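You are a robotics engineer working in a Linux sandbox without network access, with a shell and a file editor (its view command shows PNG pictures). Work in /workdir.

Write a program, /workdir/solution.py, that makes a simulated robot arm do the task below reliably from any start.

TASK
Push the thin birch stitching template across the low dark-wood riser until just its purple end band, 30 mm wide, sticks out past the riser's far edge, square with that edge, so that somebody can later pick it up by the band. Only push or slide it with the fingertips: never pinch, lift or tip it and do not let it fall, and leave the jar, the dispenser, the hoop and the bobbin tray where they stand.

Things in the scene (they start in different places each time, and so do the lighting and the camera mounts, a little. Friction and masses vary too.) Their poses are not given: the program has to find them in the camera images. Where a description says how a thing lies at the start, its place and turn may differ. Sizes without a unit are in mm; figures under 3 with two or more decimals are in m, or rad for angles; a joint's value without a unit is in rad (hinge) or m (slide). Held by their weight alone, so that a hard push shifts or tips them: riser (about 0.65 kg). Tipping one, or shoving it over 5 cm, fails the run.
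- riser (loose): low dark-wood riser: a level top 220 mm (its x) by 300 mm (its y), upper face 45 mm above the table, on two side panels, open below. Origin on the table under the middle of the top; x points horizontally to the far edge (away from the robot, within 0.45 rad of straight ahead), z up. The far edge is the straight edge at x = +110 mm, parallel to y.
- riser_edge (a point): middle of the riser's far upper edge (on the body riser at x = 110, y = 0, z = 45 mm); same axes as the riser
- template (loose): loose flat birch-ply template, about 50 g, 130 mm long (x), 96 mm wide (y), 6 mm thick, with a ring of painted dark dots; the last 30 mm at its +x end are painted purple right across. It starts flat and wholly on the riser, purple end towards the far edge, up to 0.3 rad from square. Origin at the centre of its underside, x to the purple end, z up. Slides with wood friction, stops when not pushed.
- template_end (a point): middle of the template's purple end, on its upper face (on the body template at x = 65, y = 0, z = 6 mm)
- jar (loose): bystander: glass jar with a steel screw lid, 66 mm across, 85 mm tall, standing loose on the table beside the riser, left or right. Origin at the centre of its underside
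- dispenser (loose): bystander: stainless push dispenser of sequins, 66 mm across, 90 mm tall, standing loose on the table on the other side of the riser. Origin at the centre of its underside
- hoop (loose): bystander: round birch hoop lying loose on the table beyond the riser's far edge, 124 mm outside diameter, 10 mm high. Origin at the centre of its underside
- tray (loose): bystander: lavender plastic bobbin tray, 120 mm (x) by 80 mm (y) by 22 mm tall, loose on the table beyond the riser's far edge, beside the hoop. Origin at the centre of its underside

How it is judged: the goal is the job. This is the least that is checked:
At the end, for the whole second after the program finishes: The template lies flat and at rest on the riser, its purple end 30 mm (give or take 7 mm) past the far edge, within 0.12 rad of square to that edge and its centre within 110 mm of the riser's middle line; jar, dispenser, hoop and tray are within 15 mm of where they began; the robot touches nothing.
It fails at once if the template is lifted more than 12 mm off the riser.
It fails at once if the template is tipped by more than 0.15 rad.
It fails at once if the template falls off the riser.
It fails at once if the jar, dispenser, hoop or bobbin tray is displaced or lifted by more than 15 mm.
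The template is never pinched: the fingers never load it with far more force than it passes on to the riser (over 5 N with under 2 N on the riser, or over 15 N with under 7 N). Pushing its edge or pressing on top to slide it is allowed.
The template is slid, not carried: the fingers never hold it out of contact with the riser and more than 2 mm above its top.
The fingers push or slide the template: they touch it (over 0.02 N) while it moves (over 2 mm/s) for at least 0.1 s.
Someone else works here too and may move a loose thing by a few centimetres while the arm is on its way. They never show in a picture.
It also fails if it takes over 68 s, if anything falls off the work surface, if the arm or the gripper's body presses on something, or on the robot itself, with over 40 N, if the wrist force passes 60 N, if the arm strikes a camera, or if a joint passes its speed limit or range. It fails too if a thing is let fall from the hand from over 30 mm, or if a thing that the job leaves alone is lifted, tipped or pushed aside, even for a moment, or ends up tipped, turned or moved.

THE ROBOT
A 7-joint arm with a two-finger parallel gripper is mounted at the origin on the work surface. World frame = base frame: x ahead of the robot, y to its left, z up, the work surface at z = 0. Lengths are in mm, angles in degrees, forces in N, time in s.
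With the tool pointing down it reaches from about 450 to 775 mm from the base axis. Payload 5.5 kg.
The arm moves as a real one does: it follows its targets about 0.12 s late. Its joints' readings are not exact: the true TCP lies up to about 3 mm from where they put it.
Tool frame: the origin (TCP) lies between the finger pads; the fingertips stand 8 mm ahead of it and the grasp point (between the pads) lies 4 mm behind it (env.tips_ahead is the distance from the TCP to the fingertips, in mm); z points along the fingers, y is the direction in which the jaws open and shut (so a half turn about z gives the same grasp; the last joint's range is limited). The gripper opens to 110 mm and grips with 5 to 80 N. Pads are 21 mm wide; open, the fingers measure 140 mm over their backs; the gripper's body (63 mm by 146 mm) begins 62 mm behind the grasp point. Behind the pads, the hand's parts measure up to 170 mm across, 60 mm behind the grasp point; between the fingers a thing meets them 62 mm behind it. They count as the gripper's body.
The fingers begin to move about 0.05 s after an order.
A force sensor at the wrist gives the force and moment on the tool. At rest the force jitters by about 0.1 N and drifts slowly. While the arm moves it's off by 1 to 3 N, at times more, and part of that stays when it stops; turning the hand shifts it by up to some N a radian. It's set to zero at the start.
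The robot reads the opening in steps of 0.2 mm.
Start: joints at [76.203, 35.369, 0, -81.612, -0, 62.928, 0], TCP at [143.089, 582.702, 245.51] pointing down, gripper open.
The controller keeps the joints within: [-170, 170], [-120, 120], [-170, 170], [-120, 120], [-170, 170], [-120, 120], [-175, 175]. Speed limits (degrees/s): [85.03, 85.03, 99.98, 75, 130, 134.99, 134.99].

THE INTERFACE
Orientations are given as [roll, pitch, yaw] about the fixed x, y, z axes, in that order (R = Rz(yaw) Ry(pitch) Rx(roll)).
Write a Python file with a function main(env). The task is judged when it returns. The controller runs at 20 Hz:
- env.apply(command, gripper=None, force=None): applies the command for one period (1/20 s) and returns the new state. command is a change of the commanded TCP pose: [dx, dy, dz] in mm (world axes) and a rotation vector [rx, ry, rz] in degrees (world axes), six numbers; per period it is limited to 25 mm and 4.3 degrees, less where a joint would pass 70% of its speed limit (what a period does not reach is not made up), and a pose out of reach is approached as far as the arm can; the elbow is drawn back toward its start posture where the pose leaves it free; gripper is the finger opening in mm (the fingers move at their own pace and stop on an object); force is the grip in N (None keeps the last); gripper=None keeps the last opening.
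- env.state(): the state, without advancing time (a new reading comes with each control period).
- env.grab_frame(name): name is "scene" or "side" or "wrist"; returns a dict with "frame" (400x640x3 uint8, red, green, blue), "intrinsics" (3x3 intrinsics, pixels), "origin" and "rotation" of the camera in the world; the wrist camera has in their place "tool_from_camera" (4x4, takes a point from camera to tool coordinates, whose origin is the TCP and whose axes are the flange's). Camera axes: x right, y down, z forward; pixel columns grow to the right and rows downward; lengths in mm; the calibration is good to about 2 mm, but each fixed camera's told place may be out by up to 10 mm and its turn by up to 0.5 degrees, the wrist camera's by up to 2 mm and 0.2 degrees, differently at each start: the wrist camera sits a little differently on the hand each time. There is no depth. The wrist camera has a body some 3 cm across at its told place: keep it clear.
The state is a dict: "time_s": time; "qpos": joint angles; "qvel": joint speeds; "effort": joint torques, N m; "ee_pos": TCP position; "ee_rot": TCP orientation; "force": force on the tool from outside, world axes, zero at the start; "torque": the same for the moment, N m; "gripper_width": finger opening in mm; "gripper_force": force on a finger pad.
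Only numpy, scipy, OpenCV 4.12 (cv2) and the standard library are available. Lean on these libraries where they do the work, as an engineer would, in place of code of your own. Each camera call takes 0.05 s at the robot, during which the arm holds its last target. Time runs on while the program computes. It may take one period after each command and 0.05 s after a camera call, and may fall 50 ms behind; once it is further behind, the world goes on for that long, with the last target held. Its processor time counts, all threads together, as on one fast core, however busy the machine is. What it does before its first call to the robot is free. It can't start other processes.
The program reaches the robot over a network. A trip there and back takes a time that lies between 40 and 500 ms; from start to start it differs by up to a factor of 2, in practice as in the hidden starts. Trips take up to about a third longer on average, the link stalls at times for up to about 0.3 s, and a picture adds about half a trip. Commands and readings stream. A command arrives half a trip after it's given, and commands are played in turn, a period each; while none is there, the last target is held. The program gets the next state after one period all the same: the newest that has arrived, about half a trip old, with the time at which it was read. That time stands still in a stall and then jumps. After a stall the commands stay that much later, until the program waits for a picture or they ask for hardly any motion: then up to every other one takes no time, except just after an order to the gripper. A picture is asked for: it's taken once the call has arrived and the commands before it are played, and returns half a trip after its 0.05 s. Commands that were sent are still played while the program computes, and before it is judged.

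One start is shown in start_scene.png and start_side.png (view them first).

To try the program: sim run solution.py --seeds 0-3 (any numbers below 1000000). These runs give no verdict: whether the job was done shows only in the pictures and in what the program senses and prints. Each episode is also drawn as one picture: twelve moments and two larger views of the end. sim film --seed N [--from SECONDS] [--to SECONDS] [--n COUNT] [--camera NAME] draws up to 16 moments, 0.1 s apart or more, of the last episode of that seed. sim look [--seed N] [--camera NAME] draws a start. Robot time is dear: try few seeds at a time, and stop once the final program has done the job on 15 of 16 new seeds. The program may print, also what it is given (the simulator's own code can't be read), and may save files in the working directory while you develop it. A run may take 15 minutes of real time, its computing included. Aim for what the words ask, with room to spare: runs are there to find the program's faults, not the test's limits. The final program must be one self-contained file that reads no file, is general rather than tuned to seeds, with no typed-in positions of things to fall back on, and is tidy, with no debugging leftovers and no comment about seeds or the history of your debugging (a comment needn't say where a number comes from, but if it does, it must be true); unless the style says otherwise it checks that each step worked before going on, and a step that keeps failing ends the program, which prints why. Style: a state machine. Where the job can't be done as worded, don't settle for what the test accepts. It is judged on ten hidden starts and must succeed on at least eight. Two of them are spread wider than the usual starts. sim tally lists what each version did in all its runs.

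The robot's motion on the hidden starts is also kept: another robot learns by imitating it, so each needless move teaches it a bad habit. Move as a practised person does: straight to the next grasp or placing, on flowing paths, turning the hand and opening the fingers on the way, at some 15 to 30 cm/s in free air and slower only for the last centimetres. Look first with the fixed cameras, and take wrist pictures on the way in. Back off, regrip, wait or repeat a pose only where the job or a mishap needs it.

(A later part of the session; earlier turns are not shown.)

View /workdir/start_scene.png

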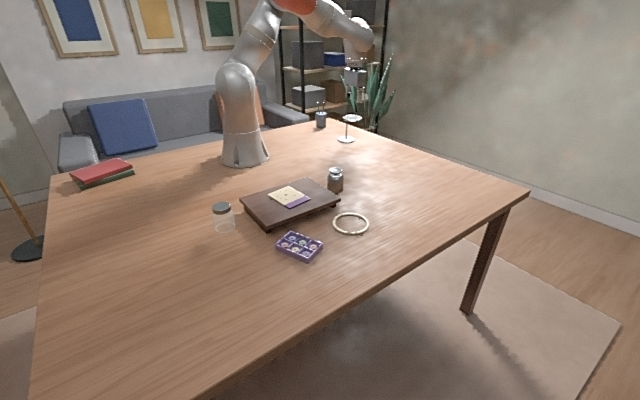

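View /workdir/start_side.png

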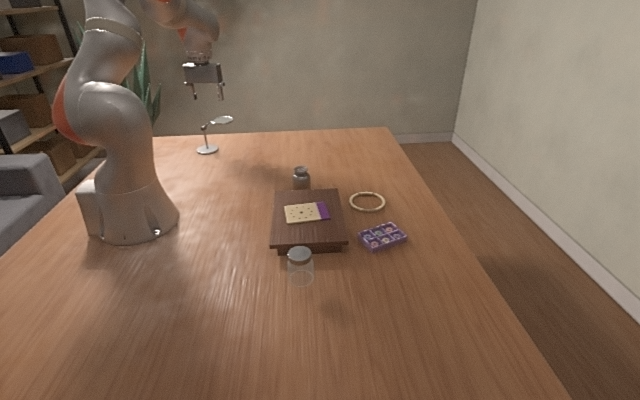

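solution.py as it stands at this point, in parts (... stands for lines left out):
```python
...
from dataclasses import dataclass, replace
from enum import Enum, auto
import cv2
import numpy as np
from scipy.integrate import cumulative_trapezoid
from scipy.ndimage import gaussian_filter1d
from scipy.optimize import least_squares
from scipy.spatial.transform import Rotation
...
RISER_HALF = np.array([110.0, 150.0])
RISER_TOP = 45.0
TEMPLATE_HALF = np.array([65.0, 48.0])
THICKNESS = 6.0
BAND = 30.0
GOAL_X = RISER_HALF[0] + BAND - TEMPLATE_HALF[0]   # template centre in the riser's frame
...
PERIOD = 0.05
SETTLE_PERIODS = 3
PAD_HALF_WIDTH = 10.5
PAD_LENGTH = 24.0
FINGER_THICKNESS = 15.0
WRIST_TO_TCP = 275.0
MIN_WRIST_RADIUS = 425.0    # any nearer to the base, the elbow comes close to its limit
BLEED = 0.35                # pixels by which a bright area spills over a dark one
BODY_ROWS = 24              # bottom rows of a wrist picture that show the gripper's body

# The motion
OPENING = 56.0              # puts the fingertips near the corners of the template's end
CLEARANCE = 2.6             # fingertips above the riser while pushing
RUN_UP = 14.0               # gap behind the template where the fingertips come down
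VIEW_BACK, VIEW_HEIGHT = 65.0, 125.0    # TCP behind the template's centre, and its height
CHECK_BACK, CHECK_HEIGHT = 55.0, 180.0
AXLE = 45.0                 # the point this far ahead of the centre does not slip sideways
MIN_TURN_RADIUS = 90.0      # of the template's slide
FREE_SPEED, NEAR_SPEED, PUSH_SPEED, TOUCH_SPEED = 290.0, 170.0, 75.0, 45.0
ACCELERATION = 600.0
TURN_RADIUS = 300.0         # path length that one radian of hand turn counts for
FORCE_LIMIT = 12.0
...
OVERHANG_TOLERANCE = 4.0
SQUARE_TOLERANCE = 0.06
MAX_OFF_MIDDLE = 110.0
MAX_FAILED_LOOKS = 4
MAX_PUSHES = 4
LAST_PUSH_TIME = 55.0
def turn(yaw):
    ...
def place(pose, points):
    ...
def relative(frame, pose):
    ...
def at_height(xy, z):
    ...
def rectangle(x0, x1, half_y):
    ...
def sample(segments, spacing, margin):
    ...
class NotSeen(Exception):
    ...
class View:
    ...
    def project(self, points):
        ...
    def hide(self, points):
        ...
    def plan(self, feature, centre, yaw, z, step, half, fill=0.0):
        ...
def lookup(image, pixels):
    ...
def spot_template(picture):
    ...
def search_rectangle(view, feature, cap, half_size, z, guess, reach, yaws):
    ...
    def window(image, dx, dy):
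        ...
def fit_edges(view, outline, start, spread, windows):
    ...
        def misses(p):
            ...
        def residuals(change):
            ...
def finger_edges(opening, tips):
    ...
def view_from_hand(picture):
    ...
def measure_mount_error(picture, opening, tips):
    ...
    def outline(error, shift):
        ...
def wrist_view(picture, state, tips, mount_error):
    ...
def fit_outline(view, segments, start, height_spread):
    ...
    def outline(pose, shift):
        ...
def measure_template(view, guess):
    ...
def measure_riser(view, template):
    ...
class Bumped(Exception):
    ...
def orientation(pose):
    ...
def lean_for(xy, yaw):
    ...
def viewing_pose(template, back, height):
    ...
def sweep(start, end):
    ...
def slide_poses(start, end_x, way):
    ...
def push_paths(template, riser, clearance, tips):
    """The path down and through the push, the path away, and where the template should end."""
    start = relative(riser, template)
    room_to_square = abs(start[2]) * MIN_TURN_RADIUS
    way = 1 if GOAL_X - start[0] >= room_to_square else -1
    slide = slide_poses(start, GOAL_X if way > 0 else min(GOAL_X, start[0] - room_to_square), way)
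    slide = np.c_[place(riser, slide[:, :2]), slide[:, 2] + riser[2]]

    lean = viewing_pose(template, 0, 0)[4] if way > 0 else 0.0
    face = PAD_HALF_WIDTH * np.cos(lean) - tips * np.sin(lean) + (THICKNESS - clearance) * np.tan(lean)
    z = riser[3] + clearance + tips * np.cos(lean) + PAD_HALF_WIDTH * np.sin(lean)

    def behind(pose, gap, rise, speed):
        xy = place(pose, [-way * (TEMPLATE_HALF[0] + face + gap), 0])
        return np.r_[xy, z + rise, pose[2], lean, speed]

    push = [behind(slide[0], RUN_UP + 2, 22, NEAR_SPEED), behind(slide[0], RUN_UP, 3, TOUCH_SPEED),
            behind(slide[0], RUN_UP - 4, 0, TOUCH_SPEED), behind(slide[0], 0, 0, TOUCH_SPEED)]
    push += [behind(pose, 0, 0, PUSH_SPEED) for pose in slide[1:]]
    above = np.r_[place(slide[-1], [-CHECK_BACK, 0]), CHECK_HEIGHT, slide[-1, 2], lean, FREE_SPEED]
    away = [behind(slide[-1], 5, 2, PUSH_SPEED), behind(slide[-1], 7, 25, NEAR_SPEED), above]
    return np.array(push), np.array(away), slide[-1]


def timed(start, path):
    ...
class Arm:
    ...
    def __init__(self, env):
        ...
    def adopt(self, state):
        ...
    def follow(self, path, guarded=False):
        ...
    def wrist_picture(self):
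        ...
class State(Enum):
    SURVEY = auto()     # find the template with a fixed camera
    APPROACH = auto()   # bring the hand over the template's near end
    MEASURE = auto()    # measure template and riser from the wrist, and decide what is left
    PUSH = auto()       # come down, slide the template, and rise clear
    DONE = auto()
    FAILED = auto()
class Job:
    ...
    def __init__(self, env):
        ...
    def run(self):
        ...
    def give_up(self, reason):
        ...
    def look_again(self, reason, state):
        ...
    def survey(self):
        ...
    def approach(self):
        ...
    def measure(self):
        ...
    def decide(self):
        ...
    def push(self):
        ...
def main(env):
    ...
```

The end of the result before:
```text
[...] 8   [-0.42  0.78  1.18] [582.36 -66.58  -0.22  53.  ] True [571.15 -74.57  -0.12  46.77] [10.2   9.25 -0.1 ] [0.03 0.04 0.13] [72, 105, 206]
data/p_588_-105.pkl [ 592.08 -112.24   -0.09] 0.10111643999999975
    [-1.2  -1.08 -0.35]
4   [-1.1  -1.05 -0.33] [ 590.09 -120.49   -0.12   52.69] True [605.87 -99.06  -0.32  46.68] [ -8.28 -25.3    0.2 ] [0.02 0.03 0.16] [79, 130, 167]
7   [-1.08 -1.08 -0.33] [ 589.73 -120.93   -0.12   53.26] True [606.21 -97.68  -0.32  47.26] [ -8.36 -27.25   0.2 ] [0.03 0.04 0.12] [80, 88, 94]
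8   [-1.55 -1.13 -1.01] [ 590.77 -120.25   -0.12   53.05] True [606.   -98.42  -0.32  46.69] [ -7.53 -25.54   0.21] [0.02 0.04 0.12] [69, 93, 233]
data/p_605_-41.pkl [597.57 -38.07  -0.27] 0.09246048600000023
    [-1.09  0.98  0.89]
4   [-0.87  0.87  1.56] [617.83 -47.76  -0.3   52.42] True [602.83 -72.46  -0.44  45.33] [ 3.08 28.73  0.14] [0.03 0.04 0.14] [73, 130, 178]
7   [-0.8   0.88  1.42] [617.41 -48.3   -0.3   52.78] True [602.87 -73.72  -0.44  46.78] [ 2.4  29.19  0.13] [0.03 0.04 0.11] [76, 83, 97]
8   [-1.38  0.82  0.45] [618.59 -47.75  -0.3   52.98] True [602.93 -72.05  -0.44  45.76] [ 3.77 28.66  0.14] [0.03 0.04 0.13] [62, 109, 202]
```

```bash
cd /workdir; cat > rec.py <<'E'

# ---- development recorder
import pickle as _pk
class _Rec:
    def __init__(s,env): s.env=env; s.tips_ahead=env.tips_ahead; s.pics=[]; s.log=[]; s.hook=None
    def state(s): return s.env.state()
    def apply(s,c,**k):
        st=s.env.apply(c,**k); s.log.append((np.array(c),st)); return st
    def grab_frame(s,n):
        f=s.env.grab_frame(n); s.pics.append((n,f,s.env.state(),len(s.log))); return f
def main(env):
    cv2.setNumThreads(1); np.set_printoptions(precision=2,suppress=True,linewidth=200)
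    r=_Rec(env); j=Job(r); d=j.decide
    def decide():
        print('  t',round(env.state()['time_s'],1),'T',j.template,'R',j.riser,'mount',j.mount_error,'lean',round(j.arm.pose[4],2))
        if globals().get('EXTRA') and not j.pushes: EXTRA(j)
        return d()
    j.decide=decide; a=j.approach
    def approach(): print('  coarse',j.template); return a()
    j.approach=approach
    try: j.run()
    finally: _pk.dump((r.pics,r.log),open('data/r_%d_%d.pkl'%tuple(np.abs(r.pics[0][1]['origin'][:2])*10),'wb'))
E
cat > touch.py <<'E'
def EXTRA(j):
    rel=relative(j.riser,j.template); home=j.arm.pose.copy()
    xy=place(j.riser,[min(rel[0]+0,10)+0, rel[1]-np.sign(rel[1])*90]); yaw=j.riser[2]+np.pi/2*0
    xy=place(j.riser,[0, rel[1]-np.sign(rel[1])*118]); z=j.riser[3]+8
    j.arm.follow([np.r_[xy,90,yaw,0,150],np.r_[xy,z+3,yaw,0,60]] and np.array([np.r_[xy,90,yaw,0,150],np.r_[xy,z+3,yaw,0,60]]))
    for _ in range(12): s=j.env.apply(np.zeros(6))
    f0=s['force'].copy(); out=[]
    for i in range(140):
        s=j.env.apply([0,0,-.06,0,0,0]); j.arm.pose[2]-=.06; out.append((j.arm.pose[2]-z,s['ee_pos'][2]-z,(s['force']-f0)[2]))
        if out[-1][2]>6: break
    for _ in range(12): s=j.env.apply(np.zeros(6))
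    o=np.array(out); k=np.argmax(o[:,2]>.8)
    print('  TOUCH at',o[k,1].round(2),'abs',(o[k,1]+z-8).round(2),'rest',round(j.arm.pose[2]-z,2),round(s['ee_pos'][2]-z,2),(s['force']-f0)[2].round(1))
    j.arm.follow(np.array([np.r_[xy,90,yaw,0,100],np.r_[home,150]]))
E
cat solution.py rec.py touch.py > probe.py; sim run probe.py --seeds 0-3
```

```text
seed 0: ran (20.56 s, 0.38 s of it while the program computed)
  peaks (forces smoothed over 0.04 s; joint_speed as a share of its limit): {'wrist_N': 31.75, 'joint_speed': 0.27}
  printed:
      coarse [597.57 -38.07  -0.27]
      t 5.5 T [617.45 -48.15  -0.3   52.78] R [602.83 -73.63  -0.44  46.78] mount [-0.75  0.82  1.59] lean 0.0
      TOUCH at -0.47 abs 46.32 rest -1.38 -0.69 29.8
    Overhang -43.2 mm, +0.135 rad from square, +29 mm from the middle line.
      t 19.1 T [688.41 -69.85  -0.44  52.85] R [602.12 -71.87  -0.44  45.03] mount [-0.75  0.82  1.59] lean 0.0
    Overhang 32.2 mm, +0.004 rad from square, +39 mm from the middle line.
    Done.
seed 1: ran (19.68 s, 0.34 s of it while the program computed)
  peaks (forces smoothed over 0.04 s; joint_speed as a share of its limit): {'wrist_N': 42.07, 'joint_speed': 0.33}
  printed:
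      coarse [493.36  -8.5    0.36]
      t 4.9 T [483.84  -1.94   0.34  53.11] R [495.46   8.79   0.4   46.14] mount [-0.97 -1.06  0.44] lean 0.05
      TOUCH at -0.27 abs 45.88 rest -1.02 -0.45 40.6
    Overhang -60.0 mm, -0.055 rad from square, -5 mm from the middle line.
      t 18.2 T [569.85  29.66   0.4   53.25] R [494.95   9.37   0.4   46.29] mount [-0.97 -1.06  0.44] lean 0.1
    Overhang 31.9 mm, +0.001 rad from square, -10 mm from the middle line.
    Done.
seed 2: ran (20.86 s, 0.12 s of it while the program computed)
  peaks (forces smoothed over 0.04 s; joint_speed as a share of its limit): {'wrist_N': 26.29, 'joint_speed': 0.27}
  printed:
      coarse [ 576.33 -113.25   -0.63]
      t 5.5 T [ 578.45 -119.05   -0.64   52.44] R [ 577.19 -136.53   -0.37   46.44] mount [-1.16  0.39  0.97] lean 0.0
      TOUCH at -0.16 abs 46.27 rest -0.9 -0.33 24.9
    Overhang -52.5 mm, -0.270 rad from square, +17 mm from the middle line.
      t 19.4 T [ 646.45 -168.15   -0.37   52.99] R [ 577.14 -135.45   -0.38   45.42] mount [-1.16  0.39  0.97] lean 0.0
    Overhang 31.5 mm, +0.003 rad from square, -5 mm from the middle line.
    Done.
seed 3: ran (21.75 s, 0.32 s of it while the program computed)
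  peaks (forces smoothed over 0.04 s; joint_speed as a share of its limit): {'wrist_N': 36.73, 'joint_speed': 0.31}
  printed:
      coarse [ 566.41 -174.18   -0.09]
      t 5.9 T [ 561.91 -172.53   -0.14   52.93] R [ 584.93 -167.13    0.07   46.93] mount [0.2  0.22 1.38] lean 0.0
      TOUCH at -0.7 abs 46.22 rest -1.68 -0.91 34.7
    Overhang -69.7 mm, -0.206 rad from square, -4 mm from the middle line.
      t 20.2 T [ 662.48 -182.89    0.07   53.7 ] R [ 584.59 -165.6     0.07   46.3 ] mount [0.2  0.22 1.38] lean 0.0
    Overhang 31.5 mm, +0.002 rad from square, -23 mm from the middle line.
    Done.
seed 0 drawn, picture: /workdir/pics/film_10_0.png
seed 1 drawn, picture: /workdir/pics/film_10_1.png
seed 2 drawn, picture: /workdir/pics/film_10_2.png
seed 3 drawn, picture: /workdir/pics/film_10_3.png
4 run
```

```bash
cd /workdir; cat > t5.py <<'E'
import pickle,glob,os,sys,numpy as np,cv2
fs=sorted(glob.glob('data/r_*'),key=os.path.getmtime)[-int(sys.argv[1]):]
ims=[]
for fn in fs:
    p,l=pickle.load(open(fn,'rb')); w=[x[1]['frame'][...,::-1] for x in p if x[0]=='wrist']; ims+=[w[0],w[-1]]
while len(ims)%4: ims.append(ims[0]*0)
m=np.vstack([np.hstack(ims[i:i+4]) for i in range(0,len(ims),4)]); cv2.imwrite('m.png',cv2.resize(m,None,fx=.78,fy=.78,interpolation=cv2.INTER_AREA))
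E
python3 t5.py 4; python3 - <<'E'
import pickle,glob,os,numpy as np
np.set_printoptions(precision=2,suppress=True,linewidth=200)
fn=sorted(glob.glob('/workdir/data/r_*'),key=os.path.getmtime)[-1]
p,l=pickle.load(open(fn,'rb'))
c=p[0][2]['ee_pos']+np.cumsum([x[0][:3] for x in l],0)
for i in range(len(l)-105,len(l),2): print(round(l[i][1]['time_s'],2),c[i],l[i][1]['ee_pos'],l[i][1]['force'])
print(p[-1][2]['ee_pos'])
E
```

View /workdir/m.png

View /workdir/pics/film_10_2.png

```text
14.18 [ 532.89 -120.69  110.51] [575.81 -55.18  86.87] [1.28 0.26 0.53]
14.24 [ 525.34 -132.22  114.02] [573.1  -59.43  90.69] [ 0.61 -0.02 -0.55]
14.34 [ 517.79 -143.75  117.52] [566.61 -69.35  94.73] [ 0.68 -0.74 -0.72]
14.47 [ 510.48 -154.9   120.91] [556.73 -84.48  99.49] [ 0.23 -1.06 -0.31]
14.59 [ 504.92 -163.38  123.49] [547.93 -97.91 103.58] [ 0.26 -1.38 -0.15]
14.69 [ 502.26 -167.45  124.73] [ 540.38 -109.44  107.09] [-0.18 -1.17 -0.59]
14.77 [ 501.69 -168.31  124.99] [ 534.72 -118.08  109.72] [-0.34 -0.82 -0.34]
14.87 [ 501.65 -168.33  124.96] [ 527.15 -129.62  113.22] [-0.64 -1.41 -0.09]
14.93 [ 500.9  -168.13  123.84] [ 522.13 -137.31  115.56] [-0.59 -1.39  0.18]
14.93 [ 497.71 -167.26  119.06] [ 522.13 -137.31  115.56] [-0.59 -1.39  0.18]
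15.18 [ 491.37 -165.52  109.59] [ 505.75 -162.29  123.14] [-0.32 -1.69  0.69]
15.28 [ 483.   -163.23   97.06] [ 502.85 -166.71  124.49] [-0.73 -2.03 -0.18]
15.37 [ 475.76 -161.26   86.23] [ 501.98 -167.93  124.87] [ 0.15 -1.4   0.02]
15.44 [ 471.99 -160.21   79.48] [ 501.77 -168.22  124.97] [-0.06 -1.53 -0.4 ]
15.54 [ 471.77 -160.1    74.78] [ 501.65 -168.32  124.89] [ 0.53 -1.3  -0.05]
15.64 [ 472.23 -160.16   70.31] [ 500.82 -168.11  123.65] [ 1.19 -1.02  0.92]
15.77 [ 472.7  -160.23   65.83] [ 496.74 -167.05  117.43] [ 0.95 -1.41  0.46]
15.88 [ 473.54 -160.34   61.57] [ 489.   -164.88  105.77] [ 0.45 -1.5  -0.11]
15.98 [ 476.27 -160.72   58.58] [ 481.1  -162.71   94.07] [ 0.36 -2.24 -1.17]
16.07 [ 480.36 -161.28   57.57] [ 475.76 -161.24   86.04] [-1.73 -1.03 -2.04]
16.18 [ 484.84 -161.94   57.53] [ 472.41 -160.25   78.93] [-0.18 -1.37 -0.89]
16.27 [ 489.71 -163.4    57.53] [ 472.02 -160.16   74.44] [ 0.03 -0.94  0.25]
16.32 [ 495.23 -165.73   57.53] [ 472.16 -160.16   71.75] [-0.11 -1.3  -0.23]
16.4 [ 500.91 -168.09   57.53] [ 472.46 -160.2    68.37] [-0.57 -1.53 -0.08]
16.48 [ 506.62 -170.37   57.53] [ 472.93 -160.26   64.69] [-0.07 -1.19 -0.47]
16.69 [ 512.36 -172.56   57.53] [ 477.81 -160.89   58.37] [-0.47 -1.6  -0.57]
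16.79 [ 518.14 -174.67   57.53] [ 481.97 -161.51   57.67] [-0.11 -0.79 -0.44]
16.88 [ 523.94 -176.7    57.53] [ 485.76 -162.32   57.56] [-0.02 -0.49 -0.99]
16.99 [ 529.78 -178.65   57.53] [ 491.71 -164.29   57.53] [-0.07 -1.18  0.08]
17.09 [ 535.64 -180.51   57.53] [ 497.25 -166.57   57.53] [-0.11 -0.43  0.52]
17.19 [ 541.52 -182.29   57.53] [ 502.92 -168.88   57.52] [ 0.3  -0.66 -0.03]
17.28 [ 547.43 -183.98   57.53] [ 508.16 -170.94   57.52] [ 0.06 -1.46 -0.97]
17.39 [ 553.37 -185.59   57.53] [ 514.4  -173.29   57.53] [-0.16 -1.35 -0.2 ]
17.49 [ 559.32 -187.11   57.53] [ 520.19 -175.37   57.52] [-0.16 -0.87 -0.81]
17.59 [ 565.31 -188.54   57.53] [ 525.99 -177.38   57.52] [-0.12 -0.74 -0.28]
17.63 [ 571.68 -189.49   57.53] [ 528.43 -178.18   57.52] [ 0.05 -1.34 -0.1 ]
17.73 [ 578.83 -189.3    57.53] [ 534.28 -180.07   57.52] [ 0.32 -0.8  -0.1 ]
17.86 [ 584.3  -188.93   57.53] [ 541.63 -182.31   57.52] [-0.62 -0.52 -0.01]
17.95 [ 585.85 -188.82   57.53] [ 547.06 -183.85   57.53] [-0.51 -0.93 -0.12]
18.05 [ 585.92 -188.82   57.53] [ 552.99 -185.47   57.52] [-0.35 -1.22 -0.18]
18.15 [ 585.58 -188.84   57.66] [ 558.95 -187.     57.53] [ 0.29 -1.83  0.2 ]
18.24 [ 583.06 -189.02   59.32] [ 564.45 -188.3    57.52] [ 0.58 -0.96 -0.22]
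18.34 [ 580.43 -189.2    66.71] [ 570.84 -189.22   57.53] [-0.04 -0.66  0.4 ]
18.44 [ 580.03 -189.22   81.02] [ 577.67 -189.34   57.53] [-0.06 -0.5   0.17]
18.54 [ 583.95 -188.95  100.19] [ 583.06 -188.99   57.53] [ 0.9  -0.73  0.1 ]
18.68 [ 590.52 -188.5   123.66] [ 585.58 -188.82   57.51] [ 0.17 -0.73 -0.07]
18.79 [ 596.76 -188.07  145.85] [ 585.76 -188.82   57.56] [ 0.47 -0.62 -0.46]
18.86 [ 601.49 -187.75  162.63] [ 585.15 -188.9    57.87] [ 0.64 -0.58 -0.86]
18.94 [ 604.58 -187.54  173.61] [ 583.18 -188.94   59.57] [ 0.43 -0.82 -1.  ]
19.02 [ 606.05 -187.44  178.83] [ 581.11 -189.08   64.8 ] [ 0.08 -1.24 -1.55]
19.12 [ 606.36 -187.41  179.96] [ 580.32 -189.15   76.98] [-0.59 -1.19 -1.86]
19.23 [ 606.37 -187.41  180.  ] [ 583.37 -189.02   96.2 ] [-0.78 -1.89 -1.49]
19.38 [ 606.37 -187.41  180.  ] [ 592.46 -188.46  129.65] [ 0.65 -2.07  0.28]
[ 606.37 -187.43  180.  ]
```

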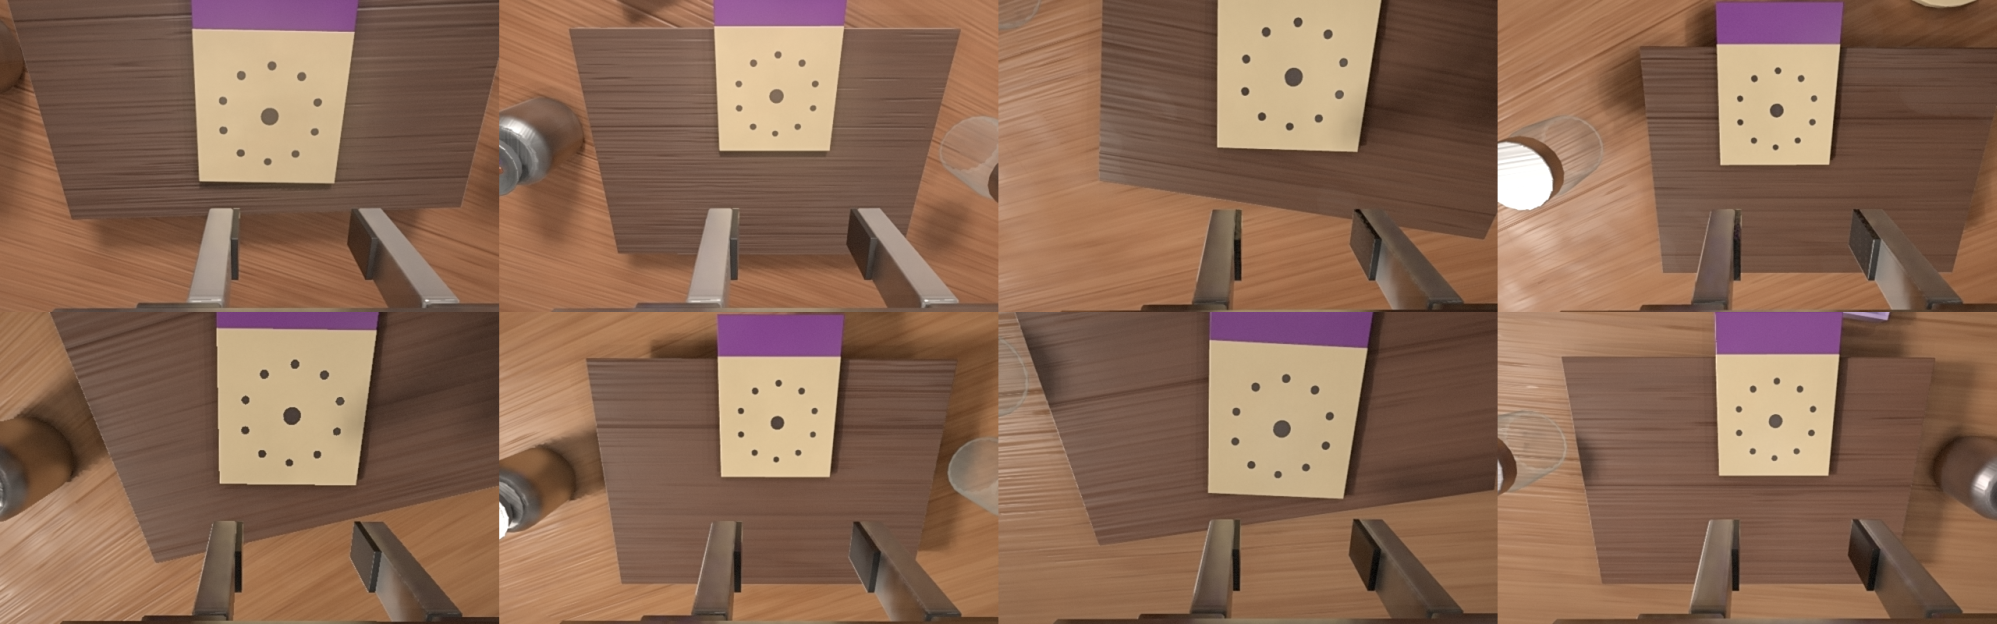

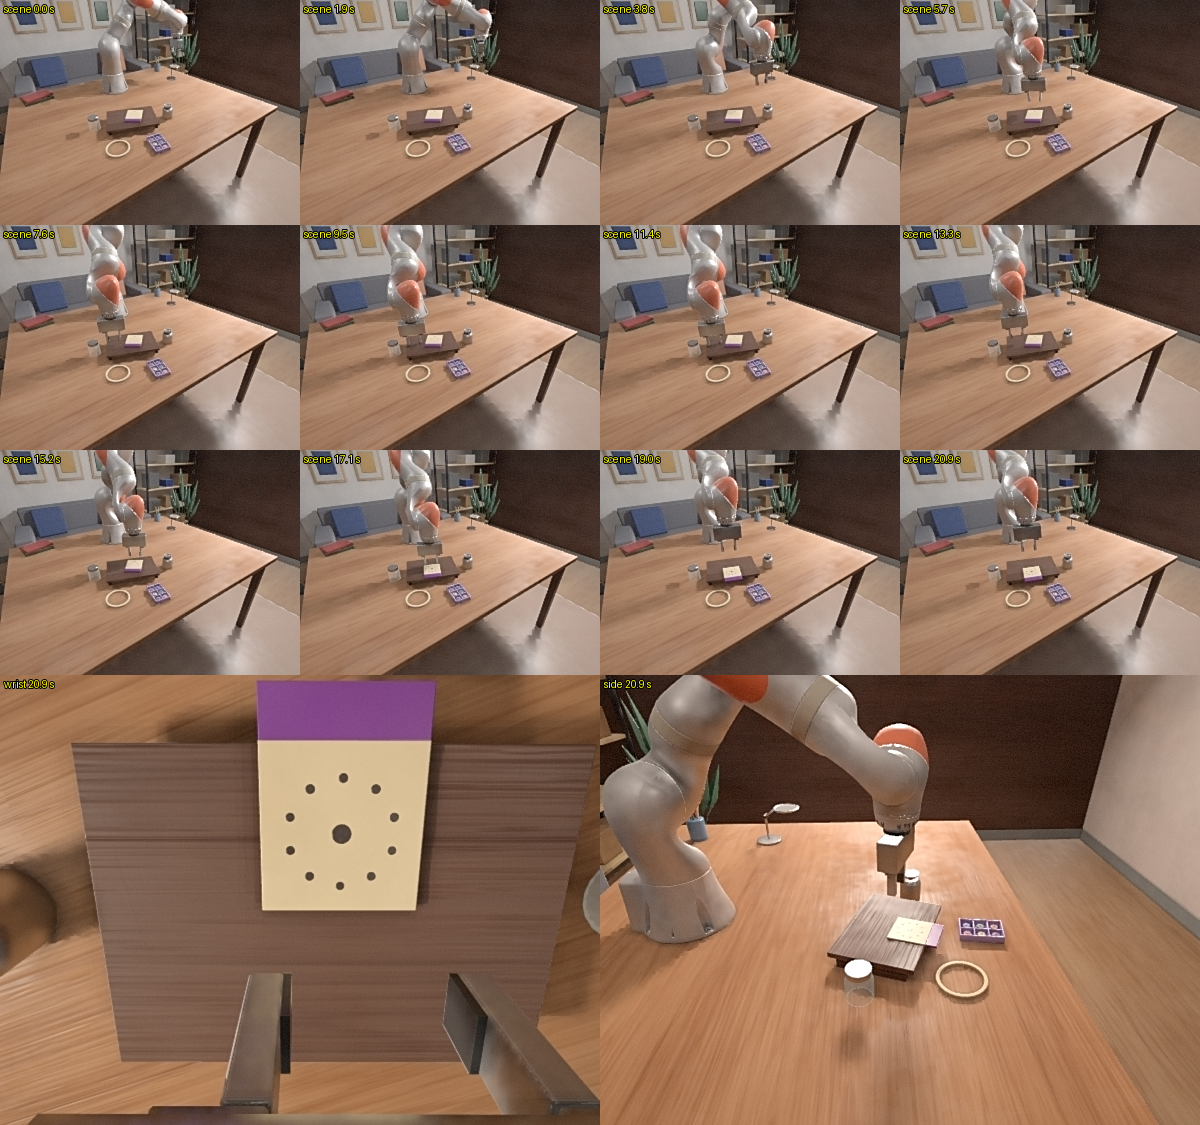

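```bash
cd /workdir; python3 - <<'E'
s=open('solution.py').read()
s=s.replace("z = riser[3] + clearance","z = template[3] - THICKNESS + clearance").replace("CLEARANCE = 2.6 ","CLEARANCE = 2.3 ")
open('solution.py','w').write(s)
s=open('rec.py').read()
s=s.replace("try: j.run()","try: j.run(); print('  end',round(env.state()['time_s'],1)); r.grab_frame('scene')")
open('rec.py','w').write(s)
E
cat > t6.py <<'E'
import pickle,glob,os,sys,numpy as np,cv2,solution as S
fs=sorted(glob.glob('data/r_*'),key=os.path.getmtime)[-int(sys.argv[1]):]
ims=[]
for fn in fs:
    p,l=pickle.load(open(fn,'rb')); a,b=p[0][1]['frame'],p[-1][1]['frame']
    im=cv2.resize(np.dstack([b[...,1],b[...,1],a[...,1]])[140:300,170:450],None,fx=1.7,fy=1.7)
    cv2.putText(im,str(S.spot_template(p[0][1])[:2].round()),(5,20),0,.6,(0,255,255),2); ims.append(im)
while len(ims)%4: ims.append(ims[0]*0)
cv2.imwrite('d.png',np.vstack([np.hstack(ims[i:i+4]) for i in range(0,len(ims),4)]))
E
cat solution.py rec.py > probe.py; sim run probe.py --seeds 4-11 | grep -v drawn; python3 t6.py 8; python3 t5.py 8
```

View /workdir/d.png

View /workdir/m.png

```text
seed 4: ran (13.24 s, 0.2 s of it while the program computed)
  peaks (forces smoothed over 0.04 s; joint_speed as a share of its limit): {'wrist_N': 3.8, 'joint_speed': 0.25}
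  printed:
      coarse [558.22  37.05  -0.54]
      t 5.7 T [576.7   29.65  -0.58  52.73] R [584.19  35.47  -0.38  46.73] mount [ 0.59  0.23 -0.87] lean 0.0
    Overhang -51.1 mm, -0.199 rad from square, -8 mm from the middle line.
      t 10.8 T [646.1  -14.26  -0.38  52.89] R [583.95  36.58  -0.38  45.65] mount [ 0.59  0.23 -0.87] lean 0.0
    Overhang 31.6 mm, +0.005 rad from square, -24 mm from the middle line.
    Done.
      end 10.8
seed 5: ran (12.74 s, 0.19 s of it while the program computed)
  peaks (forces smoothed over 0.04 s; joint_speed as a share of its limit): {'wrist_N': 1.86, 'joint_speed': 0.28}
  printed:
      coarse [525.15 -14.65  -0.45]
      t 5.1 T [528.57 -13.73  -0.47  52.69] R [555.45 -11.44  -0.19  46.69] mount [ 1.36  0.62 -0.15] lean 0.0
    Overhang -73.5 mm, -0.282 rad from square, -7 mm from the middle line.
      t 10.6 T [624.5  -57.41  -0.19  53.24] R [554.61  -9.57  -0.2   45.72] mount [ 1.36  0.62 -0.15] lean 0.0
    Overhang 33.0 mm, +0.009 rad from square, -33 mm from the middle line.
    Done.
      end 10.6
seed 6: ran (12.27 s, 0.16 s of it while the program computed)
  peaks (forces smoothed over 0.04 s; joint_speed as a share of its limit): {'wrist_N': 2.73, 'joint_speed': 0.29}
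  printed:
      coarse [578.61 -66.19  -0.18]
      t 5.4 T [581.16 -67.03  -0.22  52.18] R [571.63 -75.74  -0.12  46.18] mount [0.48 0.74 2.8 ] lean 0.0
    Overhang -36.9 mm, -0.105 rad from square, +10 mm from the middle line.
      t 10.1 T [647.11 -81.96  -0.12  52.27] R [570.07 -74.55  -0.12  45.18] mount [0.48 0.74 2.8 ] lean 0.0
    Overhang 32.4 mm, +0.002 rad from square, +2 mm from the middle line.
    Done.
      end 10.1
seed 7: ran (11.83 s, 0.24 s of it while the program computed)
  peaks (forces smoothed over 0.04 s; joint_speed as a share of its limit): {'wrist_N': 3.25, 'joint_speed': 0.29}
  printed:
      coarse [535.11  57.57  -0.09]
      t 4.8 T [547.17  47.92  -0.06  52.77] R [555.85  17.94  -0.25  46.77] mount [ 0.17 -0.38  1.31] lean 0.0
    Overhang -62.0 mm, +0.191 rad from square, +27 mm from the middle line.
      t 9.8 T [640.04  40.75  -0.25  52.95] R [555.25  18.84  -0.25  45.47] mount [ 0.17 -0.38  1.31] lean 0.0
    Overhang 31.6 mm, +0.004 rad from square, +42 mm from the middle line.
    Done.
      end 9.8
seed 8: ran (11.24 s, 0.06 s of it while the program computed)
  peaks (forces smoothed over 0.04 s; joint_speed as a share of its limit): {'wrist_N': 4.47, 'joint_speed': 0.29}
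  printed:
      coarse [542.47 108.4    0.18]
      t 4.7 T [516.97 119.53   0.18  52.67] R [510.36 125.41   0.25  45.95] mount [-0.19 -0.64  1.16] lean 0.0
    Overhang -40.2 mm, -0.077 rad from square, -7 mm from the middle line.
      t 9.2 T [587.27 131.79   0.25  53.14] R [510.1  126.18   0.25  45.61] mount [-0.19 -0.64  1.16] lean 0.0
    Overhang 31.1 mm, -0.001 rad from square, -14 mm from the middle line.
    Done.
      end 9.2
seed 9: ran (11.16 s, 0.16 s of it while the program computed)
  peaks (forces smoothed over 0.04 s; joint_speed as a share of its limit): {'wrist_N': 1.62, 'joint_speed': 0.31}
  printed:
      coarse [567.88  94.66   0.54]
      t 4.3 T [579.68  87.63   0.49  53.11] R [587.32  59.75   0.25  46.05] mount [-0.1   1.17  1.14] lean 0.0
    Overhang -47.6 mm, +0.248 rad from square, +29 mm from the middle line.
      t 9.3 T [650.24 125.14   0.25  53.32] R [587.    60.1    0.24  45.67] mount [-0.1   1.17  1.14] lean 0.0
    Overhang 32.0 mm, +0.003 rad from square, +48 mm from the middle line.
    Done.
      end 9.3
seed 10: ran (13.29 s, 0.31 s of it while the program computed)
  peaks (forces smoothed over 0.04 s; joint_speed as a share of its limit): {'wrist_N': 1.6, 'joint_speed': 0.29}
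  printed:
      coarse [ 592.08 -112.24   -0.09]
      t 5.8 T [ 589.8  -120.75   -0.12   52.9 ] R [605.37 -98.96  -0.32  46.16] mount [-1.06 -1.09 -0.19] lean 0.0
    Overhang -54.3 mm, +0.202 rad from square, -26 mm from the middle line.
      t 11.0 T [ 674.81 -131.64   -0.32   53.31] R [605.38 -98.62  -0.32  46.01] mount [-1.06 -1.09 -0.19] lean 0.0
    Overhang 31.3 mm, +0.003 rad from square, -9 mm from the middle line.
    Done.
      end 11.0
seed 11: ran (12.04 s, 0.11 s of it while the program computed)
  peaks (forces smoothed over 0.04 s; joint_speed as a share of its limit): {'wrist_N': 2.93, 'joint_speed': 0.22}
  printed:
      coarse [580.43 116.42  -0.63]
      t 4.9 T [587.18 123.72  -0.65  52.51] R [593.73  86.82  -0.43  46.51] mount [-1.31  0.72  0.36] lean 0.0
    Overhang -67.9 mm, -0.225 rad from square, +31 mm from the middle line.
      t 10.1 T [667.66  65.95  -0.43  53.03] R [593.57  87.94  -0.43  45.62] mount [-1.31  0.72  0.36] lean 0.0
    Overhang 31.5 mm, +0.004 rad from square, +11 mm from the middle line.
    Done.
      end 10.1
8 run
```

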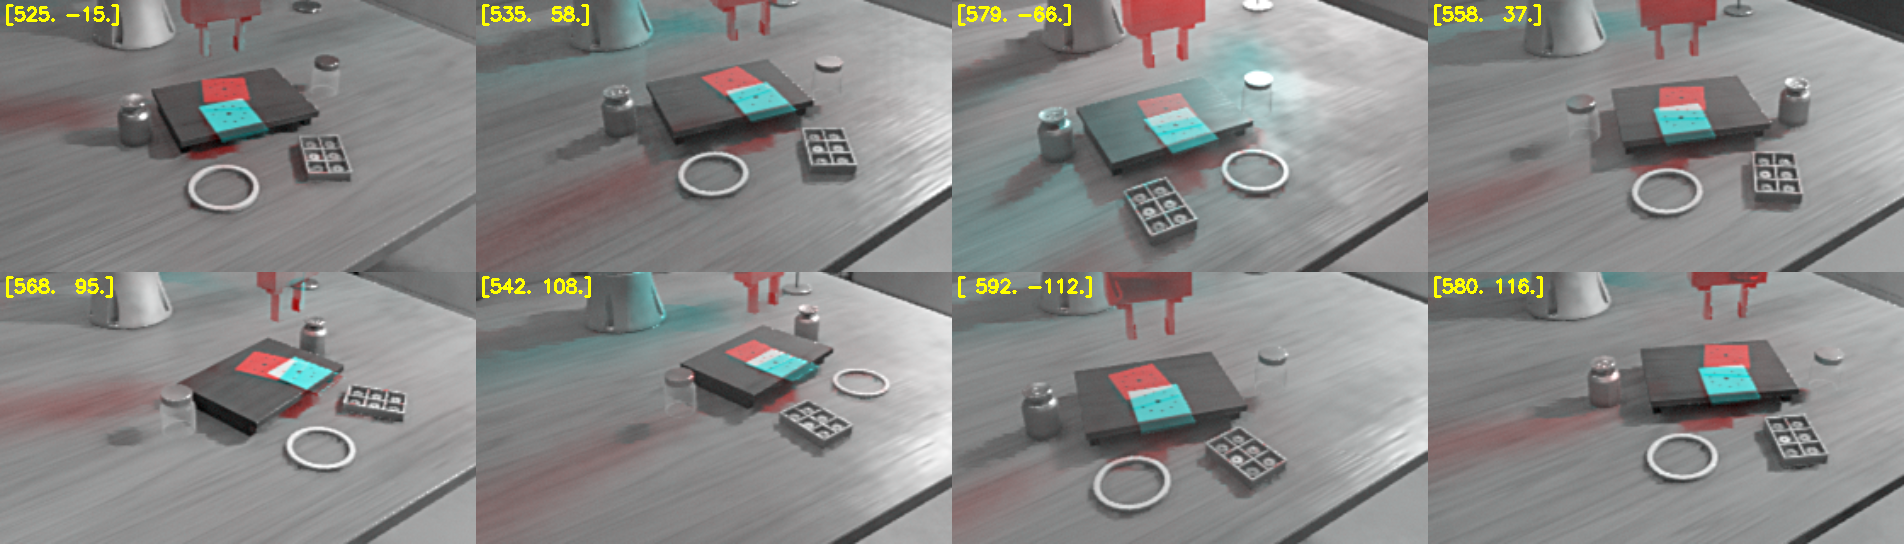

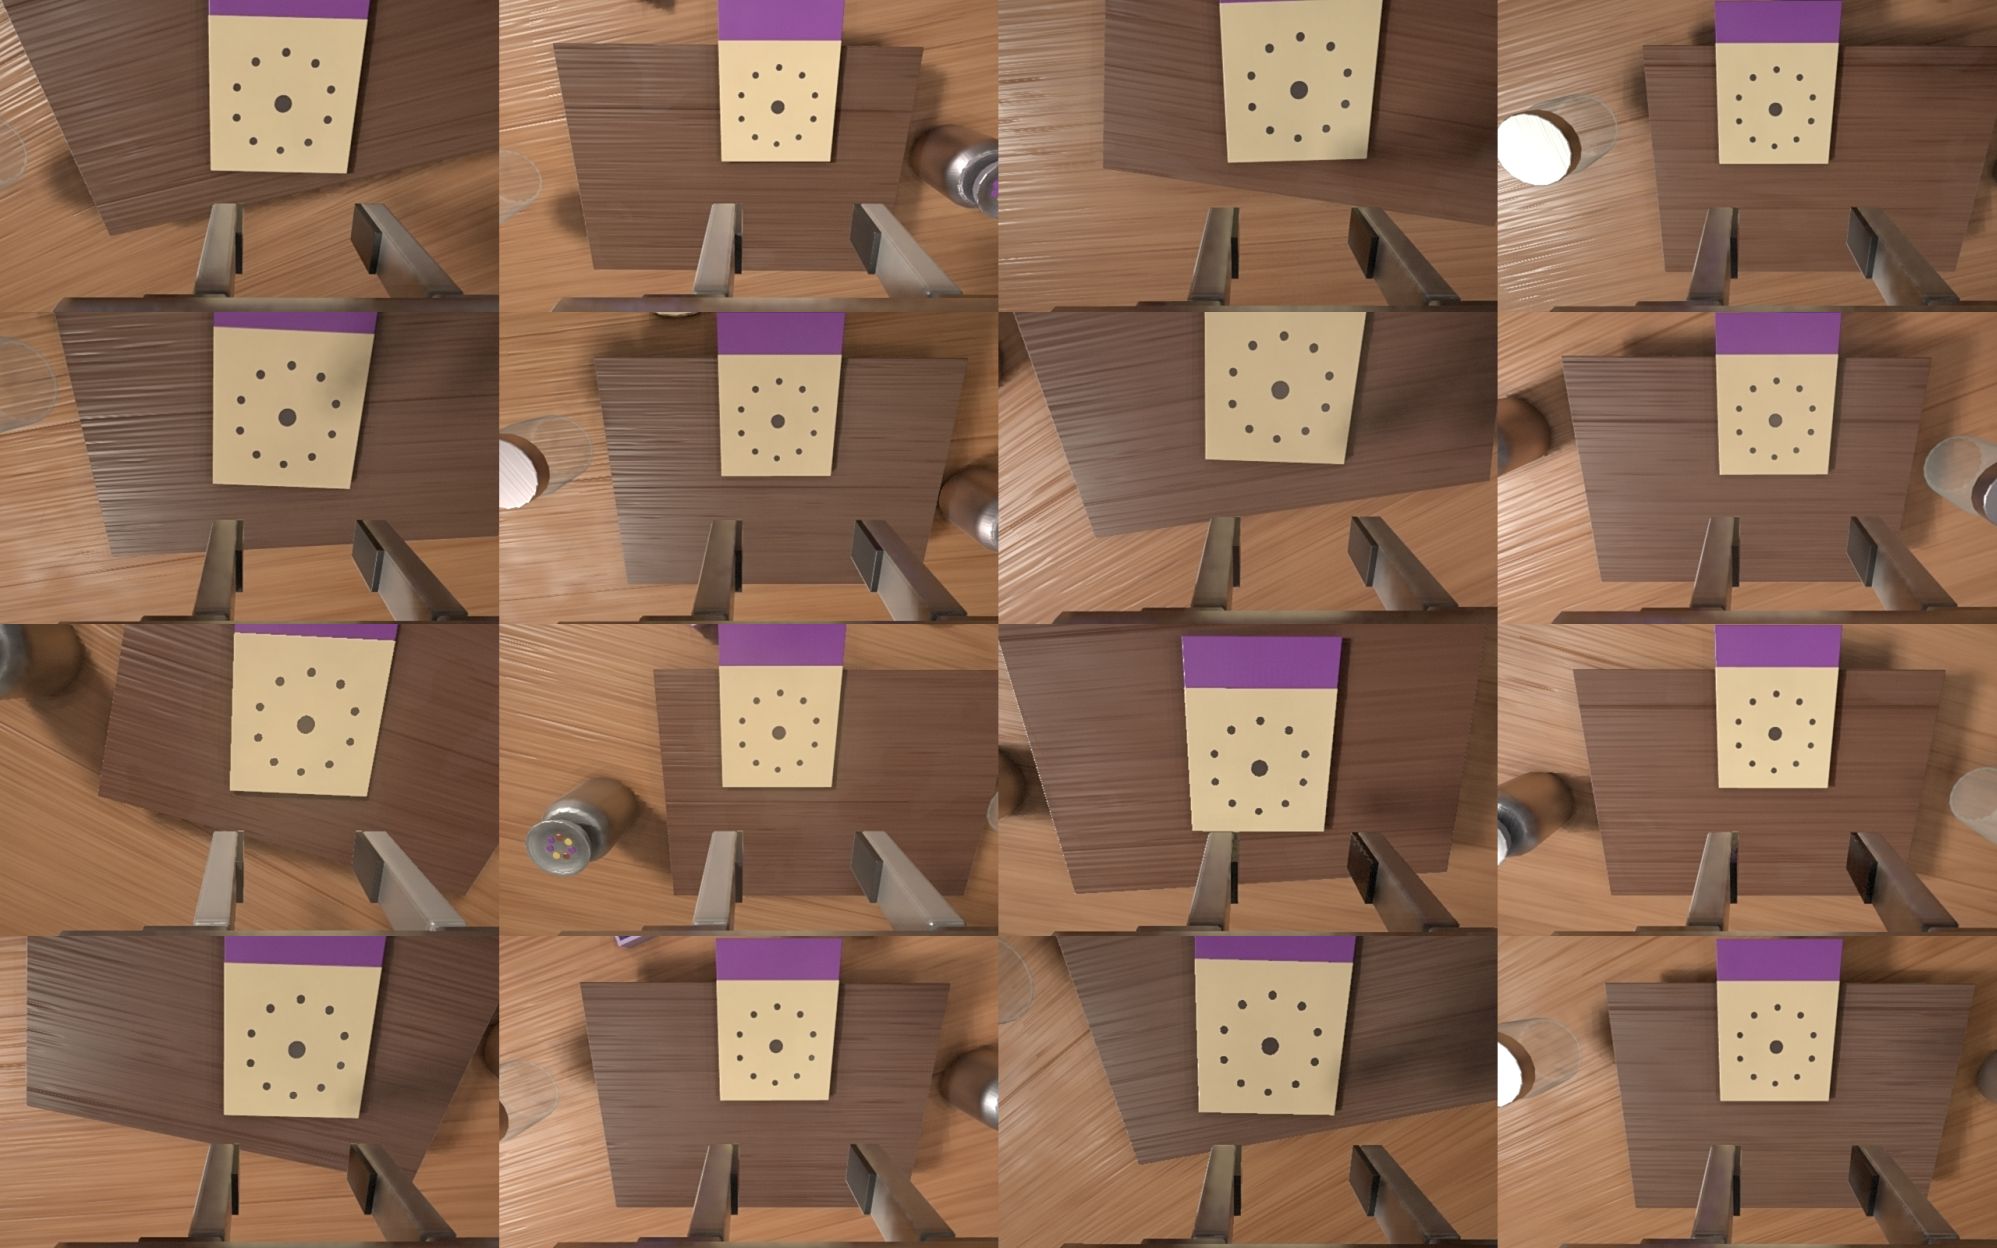

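```bash
cd /workdir; cat > t7.py <<'E'
import pickle,glob,os,sys,numpy as np,cv2,solution as S
from scipy.spatial.transform import Rotation as Rot
np.set_printoptions(precision=2,suppress=True,linewidth=200)
for fn in sorted(glob.glob('data/r_*'),key=os.path.getmtime)[-int(sys.argv[1]):]:
    p,l=pickle.load(open(fn,'rb')); f=p[0][1]; c=S.spot_template(f)
    v=S.View(f['frame'].astype('f'),f['intrinsics'],Rot.from_euler('xyz',f['rotation'],degrees=True).as_matrix(),f['origin'],np.ones((400,640),'f'))
    r,g,b=cv2.split(v.image); R0=S.search_rectangle(v,b-r,40.,S.RISER_HALF,45,c,(90,90),c[2]+np.arange(-.5,.5,.02))
    w=p[1]; e=S.measure_mount_error(w[1],w[2]['gripper_width'],8.); v=S.wrist_view(w[1],w[2],8.,e); T,_=S.measure_template(v,c); R=S.measure_riser(v,T)
    print(c,'d_rel',S.relative(R,T)-S.relative(R0,c),'d_riser',R[:3]-R0)
E
python3 t7.py 12
```

```text
[493.36  -8.5    0.36] d_rel [  5.13 -45.38   0.  ] d_riser [-32.48  45.65  -0.02]
[597.57 -38.07  -0.27] d_rel [-7.58 -0.72 -0.05] d_riser [ 27.32 -12.9    0.01]
[ 576.33 -113.25   -0.63] d_rel [ 2.3   1.74 -0.01] d_riser [-0.7  -6.56 -0.  ]
[ 566.41 -174.18   -0.09] d_rel [ 44.16 -86.31  -0.33] d_riser [-30.3  101.81   0.28]
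[525.15 -14.65  -0.45] d_rel [ 51.55 -84.87  -0.24] d_riser [ -9.89 105.18   0.22]
[535.11  57.57  -0.09] d_rel [ 66.65 -13.12   0.05] d_riser [-50.47  18.13  -0.02]
[578.61 -66.19  -0.18] d_rel [-1.55 -2.74 -0.04] d_riser [4.45 1.66 0.  ]
[558.22  37.05  -0.54] d_rel [-9.8  -0.68 -0.04] d_riser [ 27.83 -10.39   0.  ]
[567.88  94.66   0.54] d_rel [  9.36 -51.11  -0.03] d_riser [-10.79  39.83  -0.01]
[542.47 108.4    0.18] d_rel [-40.06 -97.34   0.4 ] d_riser [-51.77 115.75  -0.41]
[ 592.08 -112.24   -0.09] d_rel [-0.45 -0.57 -0.04] d_riser [-1.91 -7.95  0.01]
[580.43 116.42  -0.63] d_rel [56.2  -6.68  0.04] d_riser [-45.41  33.43  -0.06]
```

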